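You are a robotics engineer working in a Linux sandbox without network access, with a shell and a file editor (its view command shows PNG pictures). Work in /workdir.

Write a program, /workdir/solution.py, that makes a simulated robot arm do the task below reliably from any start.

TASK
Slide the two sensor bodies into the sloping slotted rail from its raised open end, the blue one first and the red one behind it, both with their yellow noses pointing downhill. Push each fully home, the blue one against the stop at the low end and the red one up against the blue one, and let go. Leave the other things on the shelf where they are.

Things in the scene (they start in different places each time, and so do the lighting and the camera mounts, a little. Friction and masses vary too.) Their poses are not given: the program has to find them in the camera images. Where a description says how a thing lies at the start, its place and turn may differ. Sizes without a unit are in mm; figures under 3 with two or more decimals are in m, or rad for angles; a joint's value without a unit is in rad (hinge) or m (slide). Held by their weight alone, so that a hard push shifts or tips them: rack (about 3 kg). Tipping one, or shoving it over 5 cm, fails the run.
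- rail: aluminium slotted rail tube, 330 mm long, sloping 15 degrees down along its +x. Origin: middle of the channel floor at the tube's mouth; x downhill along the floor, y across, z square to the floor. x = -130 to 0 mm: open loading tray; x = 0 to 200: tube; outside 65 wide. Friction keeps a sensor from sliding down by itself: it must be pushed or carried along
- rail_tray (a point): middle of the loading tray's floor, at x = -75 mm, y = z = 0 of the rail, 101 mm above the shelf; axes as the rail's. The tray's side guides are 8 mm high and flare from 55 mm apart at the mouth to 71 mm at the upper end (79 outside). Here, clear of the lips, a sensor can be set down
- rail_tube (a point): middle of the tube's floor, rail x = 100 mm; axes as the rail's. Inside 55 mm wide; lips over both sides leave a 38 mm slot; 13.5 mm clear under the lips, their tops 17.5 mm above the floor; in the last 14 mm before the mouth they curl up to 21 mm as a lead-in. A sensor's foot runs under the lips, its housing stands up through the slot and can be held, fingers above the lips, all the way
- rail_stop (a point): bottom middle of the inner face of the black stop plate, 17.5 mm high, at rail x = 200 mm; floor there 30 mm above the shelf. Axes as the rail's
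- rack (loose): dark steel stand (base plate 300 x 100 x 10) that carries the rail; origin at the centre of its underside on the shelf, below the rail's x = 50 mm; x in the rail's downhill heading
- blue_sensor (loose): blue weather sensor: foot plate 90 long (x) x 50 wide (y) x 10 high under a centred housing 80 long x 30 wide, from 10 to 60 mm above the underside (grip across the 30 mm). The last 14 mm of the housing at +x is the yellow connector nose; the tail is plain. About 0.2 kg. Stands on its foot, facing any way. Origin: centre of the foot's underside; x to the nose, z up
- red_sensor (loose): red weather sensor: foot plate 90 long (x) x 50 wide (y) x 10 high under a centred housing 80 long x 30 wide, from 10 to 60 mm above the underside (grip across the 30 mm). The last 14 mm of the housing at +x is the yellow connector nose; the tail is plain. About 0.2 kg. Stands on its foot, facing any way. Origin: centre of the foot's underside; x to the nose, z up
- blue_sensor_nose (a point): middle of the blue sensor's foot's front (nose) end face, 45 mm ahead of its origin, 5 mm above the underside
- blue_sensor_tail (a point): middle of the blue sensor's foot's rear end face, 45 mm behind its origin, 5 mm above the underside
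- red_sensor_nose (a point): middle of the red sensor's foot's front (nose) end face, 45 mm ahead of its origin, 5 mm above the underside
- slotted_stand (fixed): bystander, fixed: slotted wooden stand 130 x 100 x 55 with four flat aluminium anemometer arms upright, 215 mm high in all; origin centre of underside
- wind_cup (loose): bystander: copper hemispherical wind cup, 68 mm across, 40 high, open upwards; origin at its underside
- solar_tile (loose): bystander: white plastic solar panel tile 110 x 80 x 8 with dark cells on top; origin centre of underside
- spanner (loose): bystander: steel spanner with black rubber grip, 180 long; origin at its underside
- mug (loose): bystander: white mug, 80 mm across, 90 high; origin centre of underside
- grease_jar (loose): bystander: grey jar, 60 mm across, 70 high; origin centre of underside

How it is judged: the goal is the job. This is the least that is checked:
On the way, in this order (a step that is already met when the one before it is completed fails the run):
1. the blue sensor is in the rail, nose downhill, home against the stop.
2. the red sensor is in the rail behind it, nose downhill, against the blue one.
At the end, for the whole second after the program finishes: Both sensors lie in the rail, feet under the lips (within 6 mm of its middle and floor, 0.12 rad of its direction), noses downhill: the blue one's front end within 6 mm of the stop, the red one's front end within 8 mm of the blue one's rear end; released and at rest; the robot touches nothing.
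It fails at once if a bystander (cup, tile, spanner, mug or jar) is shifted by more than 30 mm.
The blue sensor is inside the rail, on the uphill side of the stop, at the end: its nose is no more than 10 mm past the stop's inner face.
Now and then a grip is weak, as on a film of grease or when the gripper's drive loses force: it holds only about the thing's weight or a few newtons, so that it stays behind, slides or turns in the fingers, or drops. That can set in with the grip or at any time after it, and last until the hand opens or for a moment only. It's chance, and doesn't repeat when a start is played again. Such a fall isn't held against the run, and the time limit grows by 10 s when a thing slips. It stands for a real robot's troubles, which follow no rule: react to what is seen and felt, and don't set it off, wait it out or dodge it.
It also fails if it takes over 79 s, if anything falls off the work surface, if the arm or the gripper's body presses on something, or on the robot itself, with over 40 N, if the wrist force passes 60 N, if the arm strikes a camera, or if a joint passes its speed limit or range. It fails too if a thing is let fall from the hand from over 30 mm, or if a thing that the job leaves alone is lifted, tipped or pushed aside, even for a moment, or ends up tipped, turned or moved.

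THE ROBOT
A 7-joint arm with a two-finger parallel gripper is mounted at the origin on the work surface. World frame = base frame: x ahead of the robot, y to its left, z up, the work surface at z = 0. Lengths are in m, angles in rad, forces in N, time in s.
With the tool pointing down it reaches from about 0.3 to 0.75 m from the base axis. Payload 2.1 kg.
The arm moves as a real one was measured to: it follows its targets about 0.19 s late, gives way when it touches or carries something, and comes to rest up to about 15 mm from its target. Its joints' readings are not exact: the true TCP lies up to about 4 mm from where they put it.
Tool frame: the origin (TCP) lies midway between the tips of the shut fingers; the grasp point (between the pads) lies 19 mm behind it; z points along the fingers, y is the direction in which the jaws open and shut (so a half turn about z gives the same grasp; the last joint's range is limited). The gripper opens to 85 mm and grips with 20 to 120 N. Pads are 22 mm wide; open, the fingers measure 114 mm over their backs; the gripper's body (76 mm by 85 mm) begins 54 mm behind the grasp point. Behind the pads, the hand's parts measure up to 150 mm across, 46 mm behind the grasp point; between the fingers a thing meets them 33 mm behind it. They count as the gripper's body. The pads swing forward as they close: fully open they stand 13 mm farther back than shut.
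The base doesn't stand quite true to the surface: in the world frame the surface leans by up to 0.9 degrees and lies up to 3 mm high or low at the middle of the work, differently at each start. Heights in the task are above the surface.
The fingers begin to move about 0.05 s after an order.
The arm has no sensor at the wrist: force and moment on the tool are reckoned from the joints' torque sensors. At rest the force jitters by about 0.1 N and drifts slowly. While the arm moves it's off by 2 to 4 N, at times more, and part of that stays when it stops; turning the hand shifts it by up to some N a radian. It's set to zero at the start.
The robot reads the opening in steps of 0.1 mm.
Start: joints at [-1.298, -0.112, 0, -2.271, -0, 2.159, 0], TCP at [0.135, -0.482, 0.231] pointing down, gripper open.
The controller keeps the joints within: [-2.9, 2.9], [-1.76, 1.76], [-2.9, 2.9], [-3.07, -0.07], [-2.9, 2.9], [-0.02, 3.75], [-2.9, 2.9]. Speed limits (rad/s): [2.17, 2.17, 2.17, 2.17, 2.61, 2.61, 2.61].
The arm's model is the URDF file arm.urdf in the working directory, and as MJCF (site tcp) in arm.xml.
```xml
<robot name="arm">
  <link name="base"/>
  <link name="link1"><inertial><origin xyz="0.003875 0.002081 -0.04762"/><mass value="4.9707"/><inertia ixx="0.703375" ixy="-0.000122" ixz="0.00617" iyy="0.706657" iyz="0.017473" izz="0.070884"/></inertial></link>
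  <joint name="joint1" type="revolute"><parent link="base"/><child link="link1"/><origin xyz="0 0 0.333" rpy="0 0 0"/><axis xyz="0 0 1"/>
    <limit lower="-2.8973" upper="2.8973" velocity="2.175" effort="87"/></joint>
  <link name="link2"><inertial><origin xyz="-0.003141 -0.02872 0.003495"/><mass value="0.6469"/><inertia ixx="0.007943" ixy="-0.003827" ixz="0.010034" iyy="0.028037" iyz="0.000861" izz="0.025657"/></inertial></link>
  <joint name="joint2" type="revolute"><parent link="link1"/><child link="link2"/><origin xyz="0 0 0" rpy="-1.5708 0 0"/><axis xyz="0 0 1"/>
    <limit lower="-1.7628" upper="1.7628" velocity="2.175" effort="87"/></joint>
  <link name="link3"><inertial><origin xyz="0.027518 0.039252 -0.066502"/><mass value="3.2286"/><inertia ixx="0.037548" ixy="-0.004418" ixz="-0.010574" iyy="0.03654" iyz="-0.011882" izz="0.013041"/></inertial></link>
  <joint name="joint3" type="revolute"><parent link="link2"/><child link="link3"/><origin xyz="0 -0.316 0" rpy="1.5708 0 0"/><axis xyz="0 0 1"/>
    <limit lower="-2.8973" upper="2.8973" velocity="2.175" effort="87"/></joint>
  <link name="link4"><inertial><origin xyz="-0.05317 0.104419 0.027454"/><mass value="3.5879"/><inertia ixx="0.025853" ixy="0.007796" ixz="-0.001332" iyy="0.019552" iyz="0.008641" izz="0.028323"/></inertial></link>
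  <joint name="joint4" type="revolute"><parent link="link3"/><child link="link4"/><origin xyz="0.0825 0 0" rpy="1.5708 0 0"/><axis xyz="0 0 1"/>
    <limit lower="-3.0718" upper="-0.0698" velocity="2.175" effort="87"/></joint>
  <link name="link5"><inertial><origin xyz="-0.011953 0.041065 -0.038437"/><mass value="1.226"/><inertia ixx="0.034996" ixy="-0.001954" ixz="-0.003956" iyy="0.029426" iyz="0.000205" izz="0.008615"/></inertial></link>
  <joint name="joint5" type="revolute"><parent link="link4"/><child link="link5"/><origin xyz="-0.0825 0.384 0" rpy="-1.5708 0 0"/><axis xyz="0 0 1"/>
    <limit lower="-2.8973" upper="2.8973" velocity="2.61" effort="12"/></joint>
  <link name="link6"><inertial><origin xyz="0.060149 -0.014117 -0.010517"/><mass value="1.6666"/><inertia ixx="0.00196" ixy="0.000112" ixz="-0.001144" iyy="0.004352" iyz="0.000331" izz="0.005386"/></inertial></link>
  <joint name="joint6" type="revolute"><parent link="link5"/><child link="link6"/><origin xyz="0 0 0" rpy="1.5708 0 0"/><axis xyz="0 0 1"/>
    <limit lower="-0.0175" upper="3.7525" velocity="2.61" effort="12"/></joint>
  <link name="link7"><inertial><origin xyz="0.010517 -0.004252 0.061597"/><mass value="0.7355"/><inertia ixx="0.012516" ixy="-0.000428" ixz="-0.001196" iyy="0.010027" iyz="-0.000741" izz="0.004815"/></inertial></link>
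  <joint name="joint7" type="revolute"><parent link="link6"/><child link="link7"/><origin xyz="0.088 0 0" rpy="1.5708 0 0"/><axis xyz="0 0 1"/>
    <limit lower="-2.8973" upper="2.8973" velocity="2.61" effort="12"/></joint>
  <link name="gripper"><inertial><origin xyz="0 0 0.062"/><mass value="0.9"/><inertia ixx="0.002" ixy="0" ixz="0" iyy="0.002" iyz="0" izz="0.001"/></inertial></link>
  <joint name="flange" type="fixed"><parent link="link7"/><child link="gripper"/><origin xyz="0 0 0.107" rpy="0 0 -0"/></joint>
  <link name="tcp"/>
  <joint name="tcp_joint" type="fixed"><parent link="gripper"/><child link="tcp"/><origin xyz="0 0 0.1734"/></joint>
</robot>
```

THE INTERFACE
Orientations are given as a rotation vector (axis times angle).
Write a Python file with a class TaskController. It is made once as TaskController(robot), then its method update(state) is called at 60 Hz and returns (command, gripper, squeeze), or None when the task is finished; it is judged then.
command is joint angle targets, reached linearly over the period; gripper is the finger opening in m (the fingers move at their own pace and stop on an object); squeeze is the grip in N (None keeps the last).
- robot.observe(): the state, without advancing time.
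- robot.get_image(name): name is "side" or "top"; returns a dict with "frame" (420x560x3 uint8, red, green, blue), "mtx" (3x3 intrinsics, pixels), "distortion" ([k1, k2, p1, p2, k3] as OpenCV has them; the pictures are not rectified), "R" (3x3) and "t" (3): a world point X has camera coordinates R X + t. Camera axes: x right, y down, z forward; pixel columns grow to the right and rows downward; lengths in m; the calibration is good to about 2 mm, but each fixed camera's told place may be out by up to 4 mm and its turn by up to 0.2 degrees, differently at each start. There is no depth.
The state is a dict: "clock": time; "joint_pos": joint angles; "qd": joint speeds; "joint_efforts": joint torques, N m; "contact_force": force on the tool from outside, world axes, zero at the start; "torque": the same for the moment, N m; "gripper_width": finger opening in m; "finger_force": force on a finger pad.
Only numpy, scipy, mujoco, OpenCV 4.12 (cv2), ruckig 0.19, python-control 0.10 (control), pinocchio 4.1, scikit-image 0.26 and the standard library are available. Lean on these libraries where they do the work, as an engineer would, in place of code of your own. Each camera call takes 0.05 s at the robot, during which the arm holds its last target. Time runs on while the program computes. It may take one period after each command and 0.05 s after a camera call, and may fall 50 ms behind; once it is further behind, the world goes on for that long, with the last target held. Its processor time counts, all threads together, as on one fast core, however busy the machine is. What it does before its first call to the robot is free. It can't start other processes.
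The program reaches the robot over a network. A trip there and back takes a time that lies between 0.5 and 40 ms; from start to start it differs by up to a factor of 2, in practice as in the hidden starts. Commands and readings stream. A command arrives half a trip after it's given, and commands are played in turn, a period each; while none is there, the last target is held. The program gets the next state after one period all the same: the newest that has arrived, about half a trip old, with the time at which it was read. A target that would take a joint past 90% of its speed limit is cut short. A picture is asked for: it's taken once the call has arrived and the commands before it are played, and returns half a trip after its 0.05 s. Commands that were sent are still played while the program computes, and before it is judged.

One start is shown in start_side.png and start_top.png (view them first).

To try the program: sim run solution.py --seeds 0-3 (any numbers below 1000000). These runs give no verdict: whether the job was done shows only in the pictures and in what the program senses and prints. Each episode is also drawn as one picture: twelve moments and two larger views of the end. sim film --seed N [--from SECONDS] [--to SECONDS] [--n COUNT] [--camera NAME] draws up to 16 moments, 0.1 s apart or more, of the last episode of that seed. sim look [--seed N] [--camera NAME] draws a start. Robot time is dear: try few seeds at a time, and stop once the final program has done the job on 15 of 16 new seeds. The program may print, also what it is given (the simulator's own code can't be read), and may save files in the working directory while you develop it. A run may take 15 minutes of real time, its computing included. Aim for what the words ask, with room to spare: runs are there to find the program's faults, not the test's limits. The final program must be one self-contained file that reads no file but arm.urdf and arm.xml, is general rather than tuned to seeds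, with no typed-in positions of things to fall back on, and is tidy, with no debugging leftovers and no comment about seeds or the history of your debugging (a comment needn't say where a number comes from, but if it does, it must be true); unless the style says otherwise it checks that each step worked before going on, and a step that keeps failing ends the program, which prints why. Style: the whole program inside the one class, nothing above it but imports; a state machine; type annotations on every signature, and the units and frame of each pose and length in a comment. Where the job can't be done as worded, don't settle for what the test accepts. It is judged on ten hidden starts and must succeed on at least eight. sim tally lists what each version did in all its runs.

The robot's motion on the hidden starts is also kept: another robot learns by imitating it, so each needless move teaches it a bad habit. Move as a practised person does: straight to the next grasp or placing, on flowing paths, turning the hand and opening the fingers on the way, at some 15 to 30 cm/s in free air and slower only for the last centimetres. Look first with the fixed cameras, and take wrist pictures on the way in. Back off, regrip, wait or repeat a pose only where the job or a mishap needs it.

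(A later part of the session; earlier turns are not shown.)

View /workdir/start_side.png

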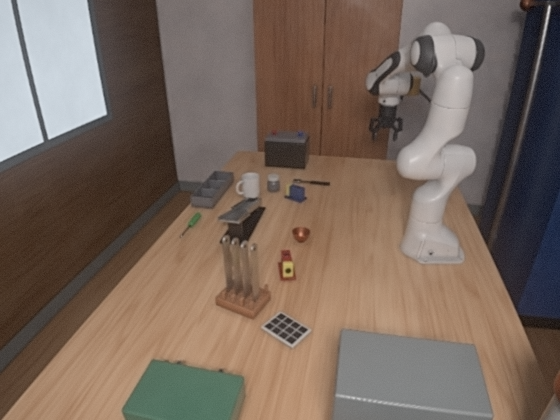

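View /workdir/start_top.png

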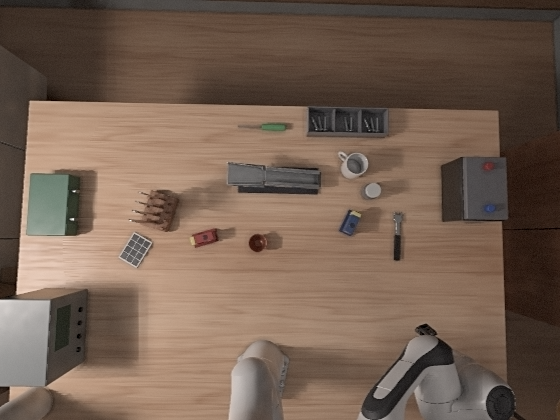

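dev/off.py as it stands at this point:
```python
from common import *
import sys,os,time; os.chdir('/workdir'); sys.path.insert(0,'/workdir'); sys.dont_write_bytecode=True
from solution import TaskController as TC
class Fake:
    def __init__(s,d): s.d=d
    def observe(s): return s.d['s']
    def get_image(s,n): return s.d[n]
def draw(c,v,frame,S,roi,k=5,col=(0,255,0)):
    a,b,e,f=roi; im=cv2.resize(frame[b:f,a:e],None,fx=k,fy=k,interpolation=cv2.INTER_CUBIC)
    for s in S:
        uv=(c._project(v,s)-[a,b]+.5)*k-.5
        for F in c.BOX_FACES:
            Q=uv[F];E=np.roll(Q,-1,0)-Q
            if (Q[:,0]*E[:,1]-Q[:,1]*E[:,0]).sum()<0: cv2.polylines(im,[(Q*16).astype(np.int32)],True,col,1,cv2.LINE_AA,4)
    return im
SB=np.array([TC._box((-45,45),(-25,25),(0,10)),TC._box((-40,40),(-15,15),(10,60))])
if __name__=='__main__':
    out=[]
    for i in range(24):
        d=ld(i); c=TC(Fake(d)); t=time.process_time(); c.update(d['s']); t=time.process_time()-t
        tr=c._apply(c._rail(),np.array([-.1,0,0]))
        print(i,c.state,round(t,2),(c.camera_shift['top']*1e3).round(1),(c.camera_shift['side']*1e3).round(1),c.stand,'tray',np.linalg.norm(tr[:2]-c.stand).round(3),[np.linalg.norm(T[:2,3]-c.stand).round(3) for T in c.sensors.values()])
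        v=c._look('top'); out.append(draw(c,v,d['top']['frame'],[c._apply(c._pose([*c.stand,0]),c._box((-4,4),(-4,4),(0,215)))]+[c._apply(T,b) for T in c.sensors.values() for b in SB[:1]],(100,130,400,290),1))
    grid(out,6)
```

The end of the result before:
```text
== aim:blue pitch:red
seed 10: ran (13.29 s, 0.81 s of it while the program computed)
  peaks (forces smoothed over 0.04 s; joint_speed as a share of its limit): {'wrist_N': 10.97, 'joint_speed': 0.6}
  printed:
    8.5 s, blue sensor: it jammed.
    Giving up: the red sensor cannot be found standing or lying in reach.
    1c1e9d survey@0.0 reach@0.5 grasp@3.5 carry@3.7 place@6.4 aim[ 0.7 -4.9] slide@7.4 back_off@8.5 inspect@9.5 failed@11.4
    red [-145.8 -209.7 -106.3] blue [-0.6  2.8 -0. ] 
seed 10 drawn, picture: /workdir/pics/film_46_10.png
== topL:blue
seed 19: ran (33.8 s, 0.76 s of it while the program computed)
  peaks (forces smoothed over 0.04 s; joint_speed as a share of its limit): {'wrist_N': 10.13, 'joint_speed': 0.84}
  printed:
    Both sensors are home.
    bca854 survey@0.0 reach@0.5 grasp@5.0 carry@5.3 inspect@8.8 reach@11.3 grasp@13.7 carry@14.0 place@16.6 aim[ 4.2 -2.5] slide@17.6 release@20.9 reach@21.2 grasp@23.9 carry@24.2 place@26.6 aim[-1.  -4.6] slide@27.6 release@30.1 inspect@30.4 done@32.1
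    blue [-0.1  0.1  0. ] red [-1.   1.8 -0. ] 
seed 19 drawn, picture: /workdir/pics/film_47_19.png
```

```bash
cd /workdir/dev; cat > ins.py <<'E'
from off import *
out=[]
for h in sys.argv[1:]:
    D=pickle.load(open(f'data/run_{h}.pkl','rb')); ims=[I for I in D['ims'] if I['state']=='inspect']
    for a,b in list(zip(ims[::2],ims[1::2])):
        c=TC(Fake({'s':a['s'],'top':a['im'],'side':b['im']})); c.camera_shift=D['shift']; c.rack=D['rack']; top,side=c._look('top'),c._look('side'); print(h,round(a['t0'],1))
        for n in c.ORDER:
            rows=[]
            for g,rest in c._sensor_guesses(n,top,True):
                m=c._sensor_misfit(top,n,g@rest); f,co=c._fit(lambda p:m(p@rest),g,[0,1,3],.03,.1); T=f@rest; ms=c._sensor_misfit(side,n,T)
                rows.append(np.r_[c._cost(m(None),.1)-co,c._cost(ms(None),.1)-c._cost(ms(T),.1),c._yellowness(top,T),T[:3,3],T[2,1],np.arctan2(T[1,0],T[0,0])])
            rows.sort(key=lambda r:-r[0]-r[1]); print(' ',n); [print('    ',r.round(2)) for r in rows[:3]]; c._find_sensor(n,top,side)
        S=[c._apply(T,x) for T in c.sensors.values() for x in SB]
        out.append(np.hstack([draw(c,top,a['im']['frame'],S,(130,140,410,330),2),draw(c,side,b['im']['frame'],S,(190,150,380,340),2)]))
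grid(out,2)
E
python3 ins.py 1c1e9d bca854
```

View /tmp/m.png

```text
1c1e9d 11.4
  blue
     [76.11 87.95  1.97  0.59 -0.07  0.04 -0.   -1.73]
     [77.16 68.81  1.97  0.59 -0.07  0.06  0.01 -1.7 ]
     [65.42 69.68  1.85  0.63 -0.09  0.07  0.95 -1.69]
  red
     [86.49 72.31  0.66  0.45 -0.02  0.03  0.98 -1.78]
     [86.7  70.73  0.69  0.39 -0.02  0.03 -0.98 -1.32]
     [85.01 64.28  0.87  0.46  0.    0.03 -0.98  1.52]
bca854 11.3
  blue
     [ 54.75 338.35   1.74   0.33   0.31   0.     0.     2.51]
     [ 45.71 257.44   0.12   0.35   0.3    0.     0.    -0.64]
     [ 46.63 185.2    0.17   0.32   0.27   0.03  -0.98  -0.64]
  red
     [217.03 111.03   1.59   0.45  -0.28   0.     0.    -1.57]
     [206.68  88.01   1.32   0.42  -0.28   0.03  -0.98  -1.56]
     [202.81  84.93   1.21   0.49  -0.28   0.03   0.98  -1.56]
bca854 32.1
  blue
     [50.9  71.06  1.55  0.66 -0.15  0.07  0.95 -1.72]
     [78.81 33.23  1.42  0.63 -0.11  0.05  0.01  1.36]
     [79.42 32.5   1.55  0.63 -0.11  0.07  0.01  1.36]
  red
     [183.99 112.1    1.56   0.65  -0.04   0.07   0.    -1.73]
     [184.97  74.7    1.56   0.64  -0.04   0.08   0.01  -1.71]
     [159.01  75.94   1.22   0.68  -0.05   0.09   0.95  -1.71]
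```

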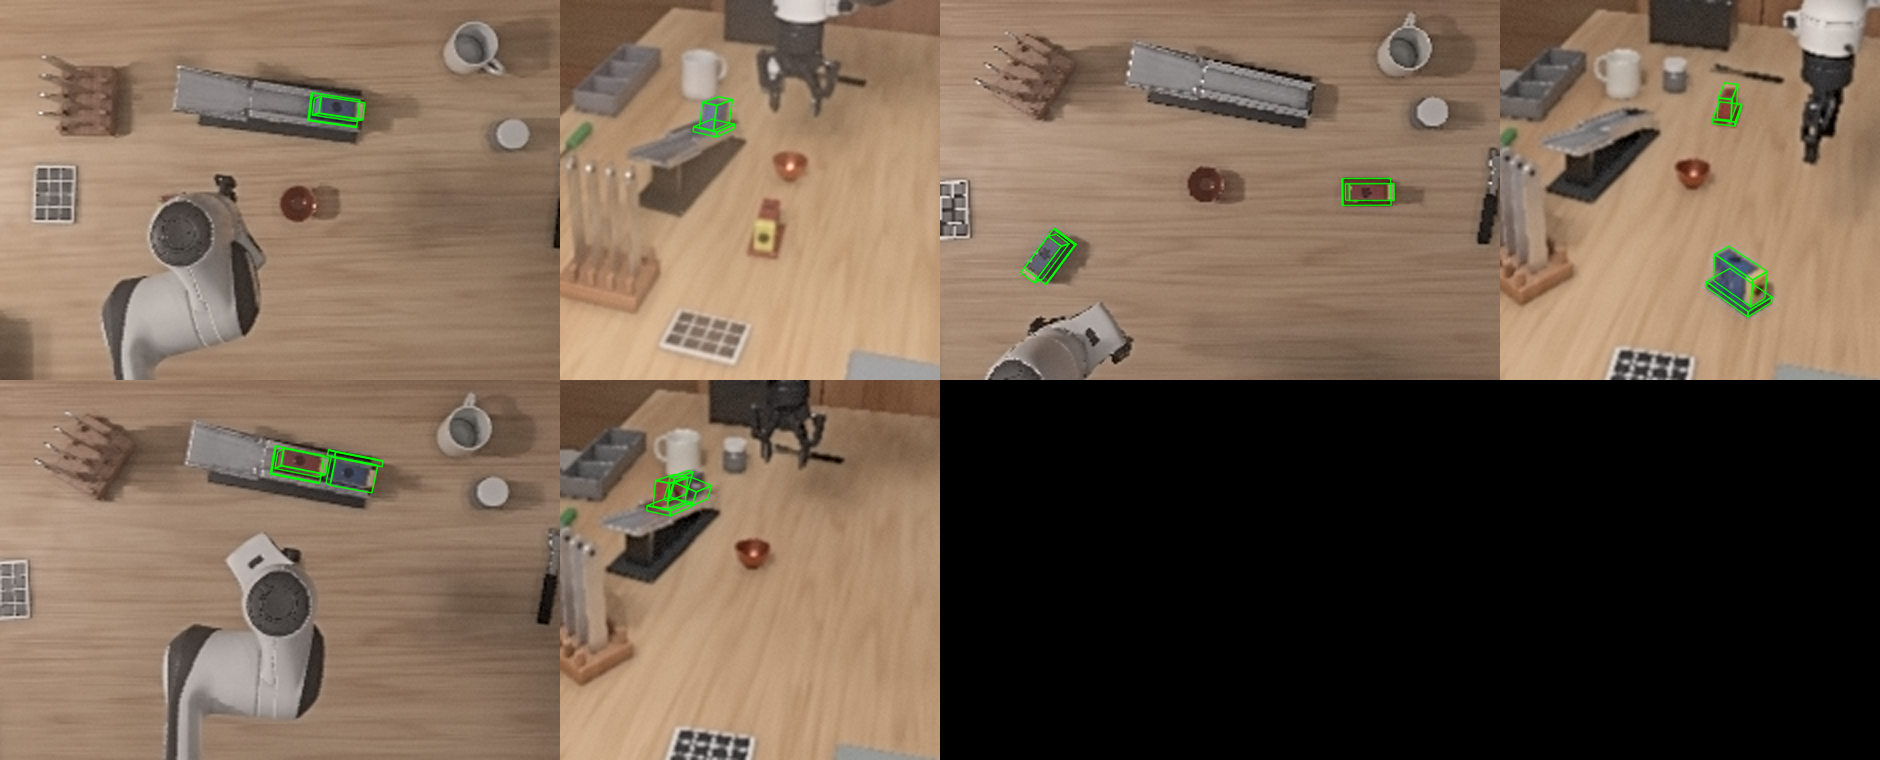

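```bash
cd /workdir; sim film --seed 10 --from 8.2 --to 11.4 --n 16 --camera side; sim film --seed 19 --from 6.8 --to 8.6 --n 16 --camera side; python3 - <<'E'
import cv2,glob,numpy as np
o=[]
for s,(x,y) in ((10,(125,100)),(19,(190,130))):
    im=cv2.imread(sorted(glob.glob(f'pics/part_*_{s}.png'))[-1]); print(im.shape)
    T=[cv2.resize(im[r*225+y-40:r*225+y+40,c*300+x-40:c*300+x+40],None,fx=3,fy=3,interpolation=cv2.INTER_CUBIC) for r in range(4) for c in range(4)]
    o+=[np.hstack(T[:8]),np.hstack(T[8:])]
cv2.imwrite('/tmp/m.png',np.vstack(o))
E
```

View /tmp/m.png

```text
picture: /workdir/pics/part_2_10.png
picture: /workdir/pics/part_3_19.png
(900, 1200, 3)
(900, 1200, 3)
```

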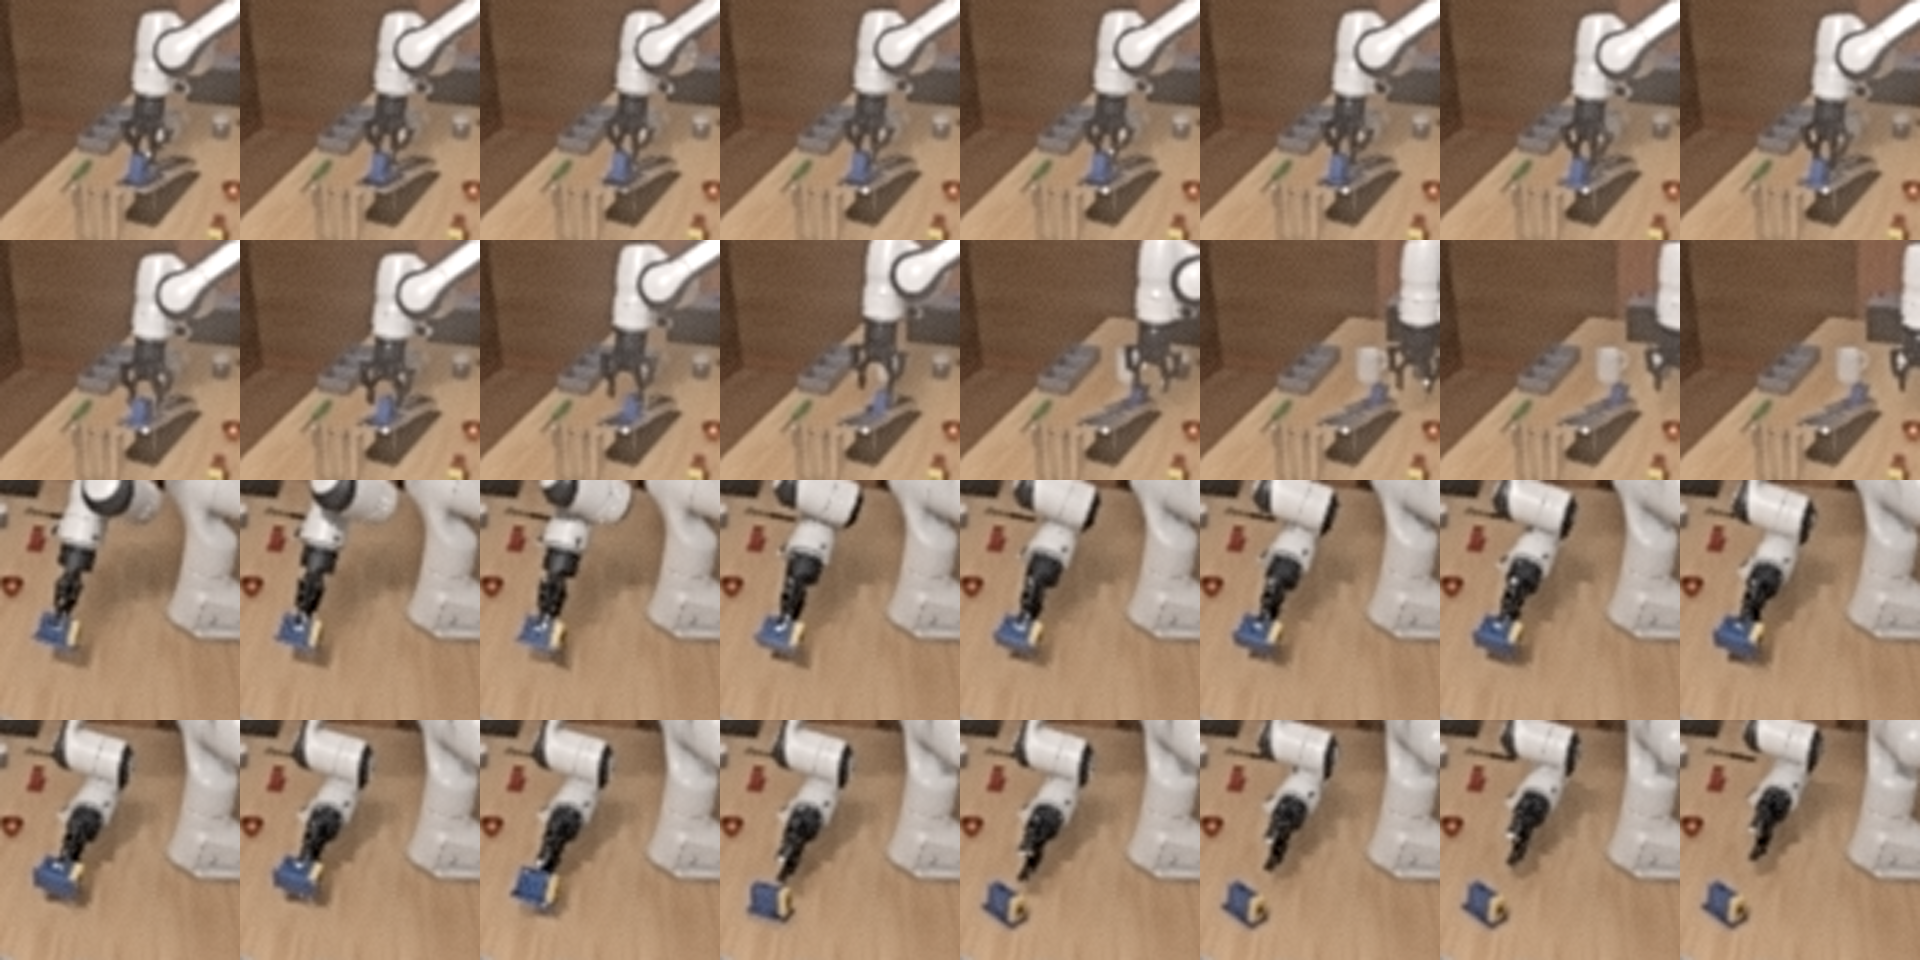

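```bash
cd /workdir && wc -l solution.py && sed -n 1,520p solution.py
```

```bash
cd /workdir && sed -n 520,1100p solution.py
```

```bash
cd /workdir && cat dev/wrap.py dev/fault.py; cat dev/det.py dev/common.py dev/ins.py; sim tally
```

```text
932 solution.py
from collections import deque
from types import SimpleNamespace
from typing import Any, Callable, Generator, Optional, Sequence

import cv2
import mujoco
import numpy as np
from scipy import ndimage, optimize, signal
from scipy.spatial.transform import Rotation
from skimage.feature import peak_local_max


class TaskController:
    """Slides the blue and then the red sensor down the slotted rail.

    A state machine. Each state is a generator that yields once per control period and returns the
    name of the next state:

        survey -> reach -> grasp -> carry -> place -> slide -> release -> reach (next) | inspect

    `inspect` looks at both sensors afresh, and finishes or sends the arm to the first one that is
    not home. Mishaps lead there too: by `set_down` if the sensor has shifted in the fingers, by
    `back_off` if it has caught at the tube's mouth. A grip that feels weak is renewed by `regrip`,
    and a sensor found lying on its side is put on its foot again by `stand_up`.

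    Units are m, rad, s and N unless stated. Frames:
        world   the robot's base frame
        rack    middle of the base plate's underside; x in the downhill heading, z up
        rail    middle of the floor at the tube's mouth; x downhill, z square to the floor
        sensor  middle of the foot's underside; x to the nose, z up
    A "pose" is a 4x4 matrix, in the world frame unless stated. A "hand" is the TCP's
    (x, y, z, yaw, pitch, roll) in the world frame, the fingers pointing down at zero pitch and roll.
    """

    DT = 1 / 60  # s
    ORDER = ("blue", "red")
    MAX_TRIES = 5  # grasps per sensor

    # The things
    SLOPE = np.radians(15)  # rad
    STOP_X = 0.200  # m, rail frame: the stop's inner face
    LIPS_Z = 0.0175  # m, rail frame: the lips' tops
    FOOT_LENGTH = 0.090  # m along the sensor's x
    FOOT_HEIGHT = 0.010  # m along the sensor's z
    HOUSING_WIDTH = 0.030  # m along the sensor's y
    LYING_ROLL = np.pi / 2 + np.arctan(10 / 50)  # rad, resting on the edges of foot and housing
    SENSOR_WEIGHT = 2.0  # N

    # The handling
    GRIP_HEIGHT = 0.031  # m, sensor frame: the TCP's z, which keeps the fingers above the lips
    HOVER = 0.060  # m, rail frame: the foot's z on arriving over the tray
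    TRAVEL_HEIGHT = 0.175  # m above the surface: a TCP this high clears all but the stand
    FINGER_GAP = 0.014  # m between each open pad and the thing to be gripped
    SQUEEZE = 70.0  # N
    FAST, LIFT, SLIDE, GENTLE, CREEP = 0.28, 0.22, 0.14, 0.075, 0.03  # m/s
    TURN_RATE = 1.55  # rad/s

    # The arm's own servo, fitted to logged motion: a spring and a damper on each joint and on the
    # flange (world frame: three translations, three rotations), joint friction, and a delay.
    JOINT_SPRING = np.array([40.0, 30, 50, 25, 35, 25, 10])  # N m/rad
    JOINT_DAMPER = np.array([4.7, 7.4, 5, 5.5, 3.8, 2, 1.1])  # N m s/rad
    FLANGE_SPRING = np.array([400.0, 400, 400, 15, 15, 15])  # N/m, N m/rad
    FLANGE_DAMPER = np.array([37.0, 37, 37, 2, 2, 2])  # N s/m, N m s/rad
    JOINT_FRICTION = np.array([0.67, 0.95, 0.5, 0.75, 0.87, 0.78, 0.37])  # N m
    JOINT_BIAS = np.array([0.2, -0.33, -0.25, -0.37, 0.08, -0.11, 0.03])  # N m
    DELAY = 0.11  # s

    # Vision
    CELL = 0.008  # m, world frame: the pitch of the search grid
    BOX_FACES = np.array([[0, 1, 3, 2], [4, 6, 7, 5], [0, 4, 5, 1],  # corner numbers of `_box`,
                          [2, 3, 7, 6], [0, 2, 6, 4], [1, 5, 7, 3]])  # opposite faces in pairs

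    def __init__(self, robot: Any) -> None:
        cv2.setNumThreads(1)
        self.robot = robot
        self.model = mujoco.MjModel.from_xml_path("arm.xml")
        self.data = mujoco.MjData(self.model)
        self.grid = np.dstack(np.meshgrid(  # m, world (x, y) of the search grid's cells
            np.arange(0.1, 0.9, self.CELL), np.arange(-0.65, 0.65, self.CELL), indexing="ij"))
        self.in_reach = np.abs(np.linalg.norm(self.grid, axis=2) - 0.53) < 0.26
        self.rail_in_rack = self._pose(  # the rail's pose in the rack frame
            [-0.05 * np.cos(self.SLOPE), 0, 0.03 + self.STOP_X * np.sin(self.SLOPE)], 0, self.SLOPE)

        # What is known of the scene
        self.camera_shift = {"top": np.zeros(3), "side": np.zeros(3)}  # m, world frame
        self.rack = np.eye(4)  # pose
        self.stand = np.zeros(2)  # m, world (x, y) of the slotted stand's middle
        self.room = np.zeros(self.in_reach.shape)  # m of bare surface around each grid cell
        self.sensors: dict[str, np.ndarray] = {}  # poses of the sensors that are not in the hand
        self.felt_home: set[str] = set()  # the sensors that were felt to reach their stop

        # The job in hand
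        self.colour = self.ORDER[0]
        self.tries = dict.fromkeys(self.ORDER, 0)
        self.after_grasp = "carry"
        self.grip = np.eye(4)  # pose in the sensor frame: the TCP, z back along the fingers
        self.grip_width = self.HOUSING_WIDTH  # m between the pads when they hold
        self.facing = 1  # +1 if the tool's x points to the sensor's nose, -1 if to its tail
        self.aim = np.zeros(3)  # m, rail frame: the held sensor as seen, less as the joints say
        self.opening = self.HOUSING_WIDTH + 2 * self.FINGER_GAP  # m between the pads, as ordered
        self.loaded = False  # the hand bears a sensor's weight
        self.compliant = False  # in contact, so position errors are not fought

        # The motion: its present reference, and the hand's coming steps, one row per period
        self.now = robot.observe()
        self.q_ref = np.array(self.now["joint_pos"])  # rad
        self.qd_ref = np.zeros(7)  # rad/s
        self.hand = self._hand_of(self._tcp(self.q_ref))
        self.plan = np.zeros((0, 6))
        self.plan_tail = 0  # periods at the plan's end that the next move may overlap
        self.friction = np.zeros(7)  # N m being fed forward
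        self.history = deque([np.r_[self.now["clock"], self.q_ref, self.hand]], maxlen=30)
        self.forces = deque([np.zeros(3)] * 36, maxlen=36)  # N, world frame: the last readings

        self.states = {
            "survey": self._survey, "reach": self._reach, "grasp": self._grasp,
            "carry": self._carry, "place": self._place, "slide": self._slide,
            "release": self._release, "inspect": self._inspect, "regrip": self._regrip,
            "set_down": self._set_down, "back_off": self._back_off, "stand_up": self._stand_up,
        }
        self.state = "survey"
        self.running = self._survey()

    def update(self, state: dict[str, Any]) -> Optional[tuple[np.ndarray, float, float]]:
        self.now = state
        self.forces.append(np.array(state["contact_force"]))
        while self.state in self.states:
            try:
                next(self.running)
                return self._servo(), self.opening, self.SQUEEZE
            except StopIteration as end:
                self.state = end.value
                if self.state in self.states:
                    self.running = self.states[self.state]()
        return None

    # ---------------------------------------------------------------------------------- states

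    def _survey(self) -> Generator[None, None, str]:
        """Finds the rail, both sensors and the stand before the arm moves."""
        top, side = self._look("top"), self._look("side")
        rack = self._find_rack(top)
        if rack is None:
            return self._give_up("the rail cannot be found")
        self._reconcile(top, side, rack)
        for colour in self.ORDER:
            if not self._find_sensor(colour, top):
                return self._give_up(f"the {colour} sensor cannot be found")
        self._map_obstacles(top)
        yield
        return self._try(self.ORDER[0], "reach")

    def _reach(self) -> Generator[None, None, str]:
        """Brings the open fingers down around the sensor."""
        self.felt_home.discard(self.colour)
        target, self.opening = self._plan_grasp(self.sensors[self.colour])
        back = np.r_[self._pose(target[:3], *target[3:])[:3, 2], 0, 0, 0]
        above = target + back * max(self._travel_z() - target[2], 0.06)
        self._move([*self._route(above), (target + 0.025 * back, self.LIFT), (target, 0.09)], 0.6)
        while len(self.plan) > 3:
            if np.linalg.norm(self._felt()) > 12:
                return self._mishap("the hand met something on its way", "inspect")
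            yield
        return "grasp"

    def _grasp(self) -> Generator[None, None, str]:
        """Closes the fingers, and checks the width and the force of the grip."""
        self.sensors.pop(self.colour, None)
        self.opening, self.compliant = 0.0, True
        deadline = self.now["clock"] + 0.7
        yield
        while self.now["clock"] < deadline and self.now["finger_force"] < 0.7 * self.SQUEEZE:
            yield
        if abs(self.now["gripper_width"] - self.grip_width) > 0.005:
            return self._mishap("the fingers missed it", "inspect")
        if self.now["finger_force"] < 0.5 * self.SQUEEZE:
            return self._mishap("the grip feels weak", "regrip")
        self.loaded = True
        return self.after_grasp

    def _carry(self) -> Generator[None, None, str]:
        """Lifts the sensor and takes it over the tray, turning it nose downhill on the way."""
        self.aim = np.zeros(3)
        self._lift_and_go(self._hand_in_rail(self._landing_x(), self.HOVER))
        if not (yield from self._hold_until(26)):
            return self._mishap("it slipped out of the fingers", "inspect")
        return "place"

    def _place(self) -> Generator[None, None, str]:
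        """Lowers the sensor between the tray's guides, correcting the aim by the side camera."""
        x, arriving = self._landing_x(), len(self.plan)
        self._move([(self._hand_in_rail(x, 0.008), self.GENTLE),
                    (self._hand_in_rail(x, -0.0005), 0.04)], 0.3, overlap=arriving)
        if not (yield from self._hold_until(len(self.plan) - arriving + 3)):
            return self._mishap("it slipped out of the fingers", "inspect")
        if not (yield from self._correct_aim()):
            return self._mishap("it has shifted in the fingers", "set_down")
        if not (yield from self._hold_until(18)):
            return self._mishap("it slipped out of the fingers", "inspect")
        return "slide"

    def _slide(self) -> Generator[None, None, str]:
        """Pushes the sensor down the rail until it is felt to stop."""
        self.compliant = True
        home, start = self._home_x(self.colour), self._goal()
        x = self._in_rail(start[:3])[0]
        downhill = np.r_[self._rail()[:3, 0], 0, 0, 0]
        stages = [(-0.035, self.GENTLE), (home - 0.018, self.SLIDE),  # up to which rail x, m,
                  (max(home + 0.025, x + 0.015), self.CREEP)]  # at which speed
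        self._move([(start + (to - x) * downhill, speed) for to, speed in stages if to > x], 0.3)
        lags: deque[float] = deque(maxlen=9)  # m along the rail by which the hand trails its plan
        while len(self.plan):
            yield
            x = self._in_rail(self._tcp(self.now["joint_pos"])[:3, 3])[0]
            lags.append(self._in_rail(self._due()[1][:3])[0] - x)
            resistance = -self._felt() @ downhill[:3]
            if not self._holding():
                return self._mishap("it stayed behind in the rail", "inspect")
            if x > home - 0.015 and lags[-1] - lags[0] > 0.003 and resistance > 2:
                self._halt()
                return "release"
            if (lags[-1] > 0.012 and resistance > 5) or lags[-1] > 0.025:
                return self._mishap("it jammed", "back_off" if x < -0.03 else "inspect")
        return self._mishap("it was not felt to reach its stop", "inspect")

    def _release(self) -> Generator[None, None, str]:
        """Lets go of a sensor that is home and turns to the next."""
        self.felt_home.add(self.colour)
        self.sensors[self.colour] = self._rail() @ self._pose([self._home_x(self.colour), 0, 0])
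        if not (yield from self._let_go()):
            return self._give_up("the fingers do not open")
        later = self.ORDER[self.ORDER.index(self.colour) + 1:]
        waiting = [colour for colour in later if colour not in self.felt_home]
        return self._try(waiting[0], "reach") if waiting else "inspect"

    def _inspect(self) -> Generator[None, None, str]:
        """Withdraws from the top camera's line of sight and decides what is left to do."""
        if not (yield from self._let_go()):
            return self._give_up("the fingers do not open")
        away = self._goal()
        radius = np.linalg.norm(away[:2])  # m from the base axis
        away[:2] *= np.clip(radius - 0.18, 0.30, 0.42) / radius
        away[3:] = self._turned_for_wrist(away, np.clip(self._wrist_angle(away), -2.5, 2.5)), 0, 0
        self._move(self._route(away), 0.6)
        while len(self.plan):
            yield
        top, side = self._look("top"), self._look("side")
        self.rack = self._fit_rack(top, self.rack)[0]
        for colour in sorted(self.ORDER, key=lambda name: name in self.sensors):
            if not self._find_sensor(colour, top, None if colour in self.felt_home else side):
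                return self._give_up(f"the {colour} sensor cannot be found standing or lying in reach")
        for colour in self.ORDER:
            if not self._is_home(colour):
                return self._try(colour, "reach")
        print("Both sensors are home.")
        return "done"

    def _regrip(self) -> Generator[None, None, str]:
        """Opens the fingers a little, to close them anew."""
        if not (yield from self._open(self.grip_width + 0.012)):
            return self._give_up("the fingers do not open")
        return self._try(self.colour, "grasp")

    def _set_down(self) -> Generator[None, None, str]:
        """Lowers the held sensor until it touches the tray, so that it can be let go."""
        yield from self._lower_to(self._hand_in_rail(self._landing_x(), -0.008))
        return "inspect"

    def _back_off(self) -> Generator[None, None, str]:
        """Draws a sensor that caught at the mouth back to where the tray is wide."""
        self._move([(self._hand_in_rail(-0.08, -0.002), self.GENTLE)], 0.3)
        yield from self._hold_until(0)
        self._halt()
        return "inspect"

    def _stand_up(self) -> Generator[None, None, str]:
        """Takes a fallen sensor, held by its foot's rim, to a bare spot and tips it on its foot."""
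        upper = np.sign(self.grip[1, 3])  # +1 if the sensor's +y side is the upper one
        x, y = self._bare_spot(upper * self.facing)
        heading = np.arctan2(y, x) + np.pi * (self.facing < 0)
        lean = upper * np.radians(28)  # from here its weight brings it down on its foot
        edge = self._pose([x, y, self.rack[2, 3]], heading, 0, lean)  # the foot's lower edge
        landed = self._hand_on(edge @ self._pose([0, upper * 0.025, 0]), self.facing)
        up = np.eye(6)[2]
        self._lift_and_go(np.r_[landed[:2], self._travel_z(), landed[3:]])
        self._move([(landed + 0.015 * up, 0.15)], 0.6)
        if not (yield from self._hold_until(0)):
            return self._mishap("it slipped out of the fingers", "inspect")
        yield from self._lower_to(landed - 0.012 * up)
        if not (yield from self._open(self.grip_width + 0.012)):
            return self._give_up("the fingers do not open")
        back = np.r_[self._pose(landed[:3], *landed[3:])[:3, 2], 0, 0, 0]
        self._move([(self._goal() + 0.07 * back, 0.1)], 0.3)
        return "inspect"

    # ------------------------------------------------------------------ steps shared by states

    def _try(self, colour: str, next_state: str) -> str:
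        """Starts another attempt on a sensor, unless there have been too many."""
        self.colour = colour
        self.tries[colour] += 1
        if self.tries[colour] > self.MAX_TRIES:
            return self._give_up(f"the {colour} sensor is not home after {self.MAX_TRIES} tries")
        return next_state

    def _mishap(self, reason: str, next_state: str) -> str:
        print(f"{self.now['clock']:.1f} s, {self.colour} sensor: {reason}.")
        self._halt()
        return next_state

    @staticmethod
    def _give_up(reason: str) -> str:
        print(f"Giving up: {reason}.")
        return "failed"

    def _holding(self) -> bool:
        return self.now["gripper_width"] > self.grip_width - 0.005

    def _felt(self) -> np.ndarray:
        """The part of the force on the tool that is new in the last half second, N, world frame."""
        readings = np.array(self.forces)
        return np.median(readings[-5:], axis=0) - np.median(readings[:12], axis=0)

    def _hold_until(self, periods_left: int) -> Generator[None, None, bool]:
        """Follows the plan until so much of it is left; False if the sensor is lost before."""
        while len(self.plan) > periods_left and self._holding():
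            yield
        return self._holding()

    def _lift_and_go(self, target: np.ndarray) -> None:
        """Plans a lift to the height of a hand, rounding into the way there."""
        self.compliant = False
        lifted = self._goal()
        lifted[2] = max(target[2], lifted[2] + 0.03)
        self._move([(lifted, self.LIFT)], 0.6)
        self._move(self._route(target), 0.6)

    def _lower_to(self, limit: np.ndarray) -> Generator[None, None, None]:
        """Creeps down towards a hand until the held sensor is felt to touch."""
        self._move([(limit, self.CREEP)], 0.3)
        while len(self.plan) and self._holding() and self._felt()[2] < 3.5:
            yield
        self.compliant = True
        self._halt()

    def _open(self, opening: float) -> Generator[None, None, bool]:
        """Opens the fingers to a width, m; tells whether they came free of the sensor."""
        while self.compliant and len(self.plan) > 6:  # ease off first, or the arm springs forward
            yield
        self.opening, self.loaded, self.compliant = opening, False, False
        deadline = self.now["clock"] + 1.5
        while self.now["gripper_width"] < self.grip_width + 0.008:
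            if self.now["clock"] > deadline:
                return False
            yield
        return True

    def _let_go(self) -> Generator[None, None, bool]:
        """Opens the fingers and plans to lift them clear; tells whether they opened."""
        opened = yield from self._open(max(self.opening, self.grip_width + 2 * self.FINGER_GAP))
        lifted = self._goal()
        lifted[2] = max(lifted[2], self._travel_z() + 0.01)
        self._move([(lifted, self.LIFT)], 0.6)
        return opened

    def _correct_aim(self) -> Generator[None, None, bool]:
        """Shifts the plan by what the side camera shows of the held sensor.

        Tells whether the sensor still sits in the fingers as it was gripped.
        """
        side = self._look("side")
        q = self.now["joint_pos"] - 0.05 * self.now["qd"]  # rad, when the picture was taken
        pads = self._tcp(q) @ self._pose([0, 0, -0.015], np.pi * (self.facing < 0), 0, np.pi)
        in_pads = self._pose([0, 0, -0.015 - self.GRIP_HEIGHT])  # the sensor's pose in `pads`
        misfit = self._sensor_misfit(side, self.colour, pads @ in_pads, held=True)
        straight, cost = self._fit(lambda pose: misfit(pose @ in_pads), pads, [1, 2], 0.03, 0.1)
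        if cost > 0.6 * self._cost(misfit(None), 0.1):
            return False
        self.aim = self._in_rail(straight[:3, 3]) - self._in_rail(pads[:3, 3])
        self._nudge(-self._rail()[:3, :3] @ self.aim, 0.3)
        yield
        sagging = straight @ self._pose([0, 0, 0], 0, -self.SLOPE / 2)
        free, free_cost = self._fit(lambda pose: misfit(pose @ in_pads), sagging, [1, 2, 4], 0.03,
                                    0.1, scan=False)
        turned = abs(free[:3, 0] @ straight[:3, 2]) > np.radians(5) and free_cost < 0.94 * cost
        return not turned and np.linalg.norm(self.aim) < 0.016

    # -------------------------------------------------------------------------------- geometry

    @staticmethod
    def _pose(point: Sequence[float], yaw: float = 0, pitch: float = 0,
              roll: float = 0) -> np.ndarray:
        pose = np.eye(4)
        pose[:3, :3] = Rotation.from_euler("ZYX", [yaw, pitch, roll]).as_matrix()
        pose[:3, 3] = point
        return pose

    @staticmethod
    def _apply(pose: np.ndarray, points: np.ndarray) -> np.ndarray:
        return points @ pose[:3, :3].T + pose[:3, 3]

    @staticmethod
    def _hand_of(tcp: np.ndarray) -> np.ndarray:
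        """The hand at a pose of the tool frame."""
        return np.r_[tcp[:3, 3], Rotation.from_matrix(tcp[:3, :3] * [1, -1, -1]).as_euler("ZYX")]

    @staticmethod
    def _wrist_angle(hand: np.ndarray) -> np.ndarray:
        """Roughly the last joint's angle at a hand (or at each column of hands), rad."""
        return np.arctan2(hand[1], hand[0]) - hand[3]

    @staticmethod
    def _turned_for_wrist(hand: np.ndarray, wrist_angle: float) -> float:
        """The yaw, rad, that gives the last joint about that angle at a hand's place."""
        return np.arctan2(hand[1], hand[0]) - wrist_angle

    def _rail(self) -> np.ndarray:
        """The rail's pose."""
        return self.rack @ self.rail_in_rack

    def _in_rail(self, point: np.ndarray) -> np.ndarray:
        """A world point in the rail frame, m."""
        return self._apply(np.linalg.inv(self._rail()), point)

    def _travel_z(self) -> float:
        """World z, m, of the TCP on its way between places."""
        return self.rack[2, 3] + self.TRAVEL_HEIGHT

    def _home_x(self, colour: str) -> float:
        """Rail x, m, of a sensor's origin when it is home."""
        return self.STOP_X - (self.ORDER.index(colour) + 0.5) * self.FOOT_LENGTH

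    def _landing_x(self) -> float:
        """Rail x, m, to lower a sensor at: far up, where the tray is wide, if the stand allows."""
        room = np.linalg.norm(self._apply(self._rail(), np.array([-0.1, 0, 0]))[:2] - self.stand)
        return float(np.interp(room, [0.09, 0.12], [-0.08, -0.1]))

    def _in_channel(self, sensor: np.ndarray) -> bool:
        """Whether a sensor's pose is on the rail's floor, nose downhill, ready to be pushed."""
        local = np.linalg.inv(self._rail()) @ sensor
        x, y, z = local[:3, 3]
        lined_up = min(local[0, 0], local[2, 2]) > 0.99
        return -0.115 < x < self.STOP_X and abs(y) < 0.006 and abs(z) < 0.008 and lined_up

    def _is_home(self, colour: str) -> bool:
        """Whether a sensor is seen to be home; by sight alone it must seem all the way there."""
        sensor = self.sensors[colour]
        short = self._home_x(colour) - self._in_rail(sensor[:3, 3])[0]
        return self._in_channel(sensor) and short < (0.006 if colour in self.felt_home else 0.002)

    def _hand_on(self, sensor: np.ndarray, facing: int) -> np.ndarray:
        """The hand that holds a sensor at a pose, with the last joint within half a turn."""
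        flip = self._pose([0, 0, 0], np.pi * (facing < 0), 0, np.pi)
        hand = self._hand_of(sensor @ self.grip @ flip)
        hand[3] += 2 * np.pi * np.round(self._wrist_angle(hand) / (2 * np.pi))
        return hand

    def _hand_in_rail(self, x: float, z: float) -> np.ndarray:
        """The hand that puts the held sensor's origin at (x, 0, z) of the rail frame, m."""
        return self._hand_on(self._rail() @ self._pose([x, 0, z] - self.aim), self.facing)

    def _plan_grasp(self, sensor: np.ndarray) -> tuple[np.ndarray, float]:
        """Chooses the grip for a sensor's pose and what follows it; returns hand and opening, m."""
        self.grip, self.grip_width = self._pose([0, 0, self.GRIP_HEIGHT]), self.HOUSING_WIDTH
        aside = 0.0
        if sensor[2, 2] < 0.5:  # on its side: pinch the rim of the foot that sticks up
            upper = np.sign(sensor[2, 1])
            self.grip = self._pose([0, upper * 0.014, self.FOOT_HEIGHT / 2], 0, 0, -upper * np.pi / 2)
            self.grip_width, self.after_grasp = self.FOOT_HEIGHT, "stand_up"
            sensor = self._pose([0, 0, -0.005]) @ sensor  # so that a finger rests on the housing
        elif self._in_channel(sensor):
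            sensor = self._rail() @ self._pose([self._in_rail(sensor[:3, 3])[0], -self.aim[1], 0])
            self.after_grasp = "slide"
        else:
            aside = self._room_for_hand(sensor)
            sensor, self.after_grasp = sensor @ self._pose([0, aside, 0]), "carry"

        def effort(facing: int) -> float:
            hand, tray = self._hand_on(sensor, facing), self._hand_on(self._rail(), facing)
            knob = hand[:2] + 0.07 * np.array([np.cos(hand[3] - np.pi / 4), np.sin(hand[3] - np.pi / 4)])
            return (abs(hand[3] - self._goal()[3]) + abs(tray[3] - hand[3])
                    + 100 * max(abs(self._wrist_angle(hand)) - 2.6, 0)
                    + 100 * max(0.095 - np.linalg.norm(knob - self.stand), 0))  # on the last link

        self.facing = min((1, -1), key=effort)
        opening = self.grip_width + 2 * max(self.FINGER_GAP, abs(aside) + 0.01)
        return self._hand_on(sensor, self.facing), opening

    def _room_for_hand(self, sensor: np.ndarray) -> float:
        """How far off centre, m along the sensor's y, to grip so that the knuckles pass the tray.

        The closing fingers draw the sensor over by that much.
        """
        rim = np.array([[x, y, 0] for x in np.arange(-0.13, 0.07, 0.01) for y in (-0.04, 0, 0.04)])
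        x, y, _ = self._apply(np.linalg.inv(sensor) @ self._rail(), rim[rim[:, 0] < 0.06]).T
        if np.hypot(x, y).min() < 0.045:  # it stands on the rail, so the knuckles are above that
            return 0.0

        def crowding(aside: float) -> float:
            gaps = np.hypot(np.maximum(np.abs(x) - 0.025, 0), np.abs(y - aside) - 0.05) - 0.025
            return max(0.012 - gaps[np.abs(y - aside) > 0.03].min(initial=1), 0) + 0.1 * abs(aside)

        return min(np.linspace(-0.016, 0.016, 9), key=crowding)

    def _bare_spot(self, side: float) -> np.ndarray:
        """World (x, y), m, of a near spot with room for the hand to lean to the left (+1) or right."""
        radius = np.linalg.norm(self.grid, axis=2)
        wrist = self.grid + 0.18 * side * self.grid[..., ::-1] * [-1, 1] / radius[..., None]
        cells = np.moveaxis((wrist - self.grid[0, 0]) / self.CELL, 2, 0)
        room = np.minimum(self.room, ndimage.map_coordinates(self.room, cells, order=1))
        score = 20 * np.minimum(room, 0.11) - np.linalg.norm(self.grid - self.hand[:2], axis=2)
        usable = (radius > 0.42) & (radius < 0.6)
        return self.grid[usable][score[usable].argmax()]

    def _route(self, target: np.ndarray) -> list[tuple[np.ndarray, float]]:
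        """Legs to a hand, bowed sideways as far as the stand and the robot's own base require."""
        start = self._goal()
        share = np.linspace(0, 1, 21)[:, None]
        line = start + share * (target - start)
        across = np.r_[start[1] - target[1], target[0] - start[0], 0, 0, 0, 0]
```

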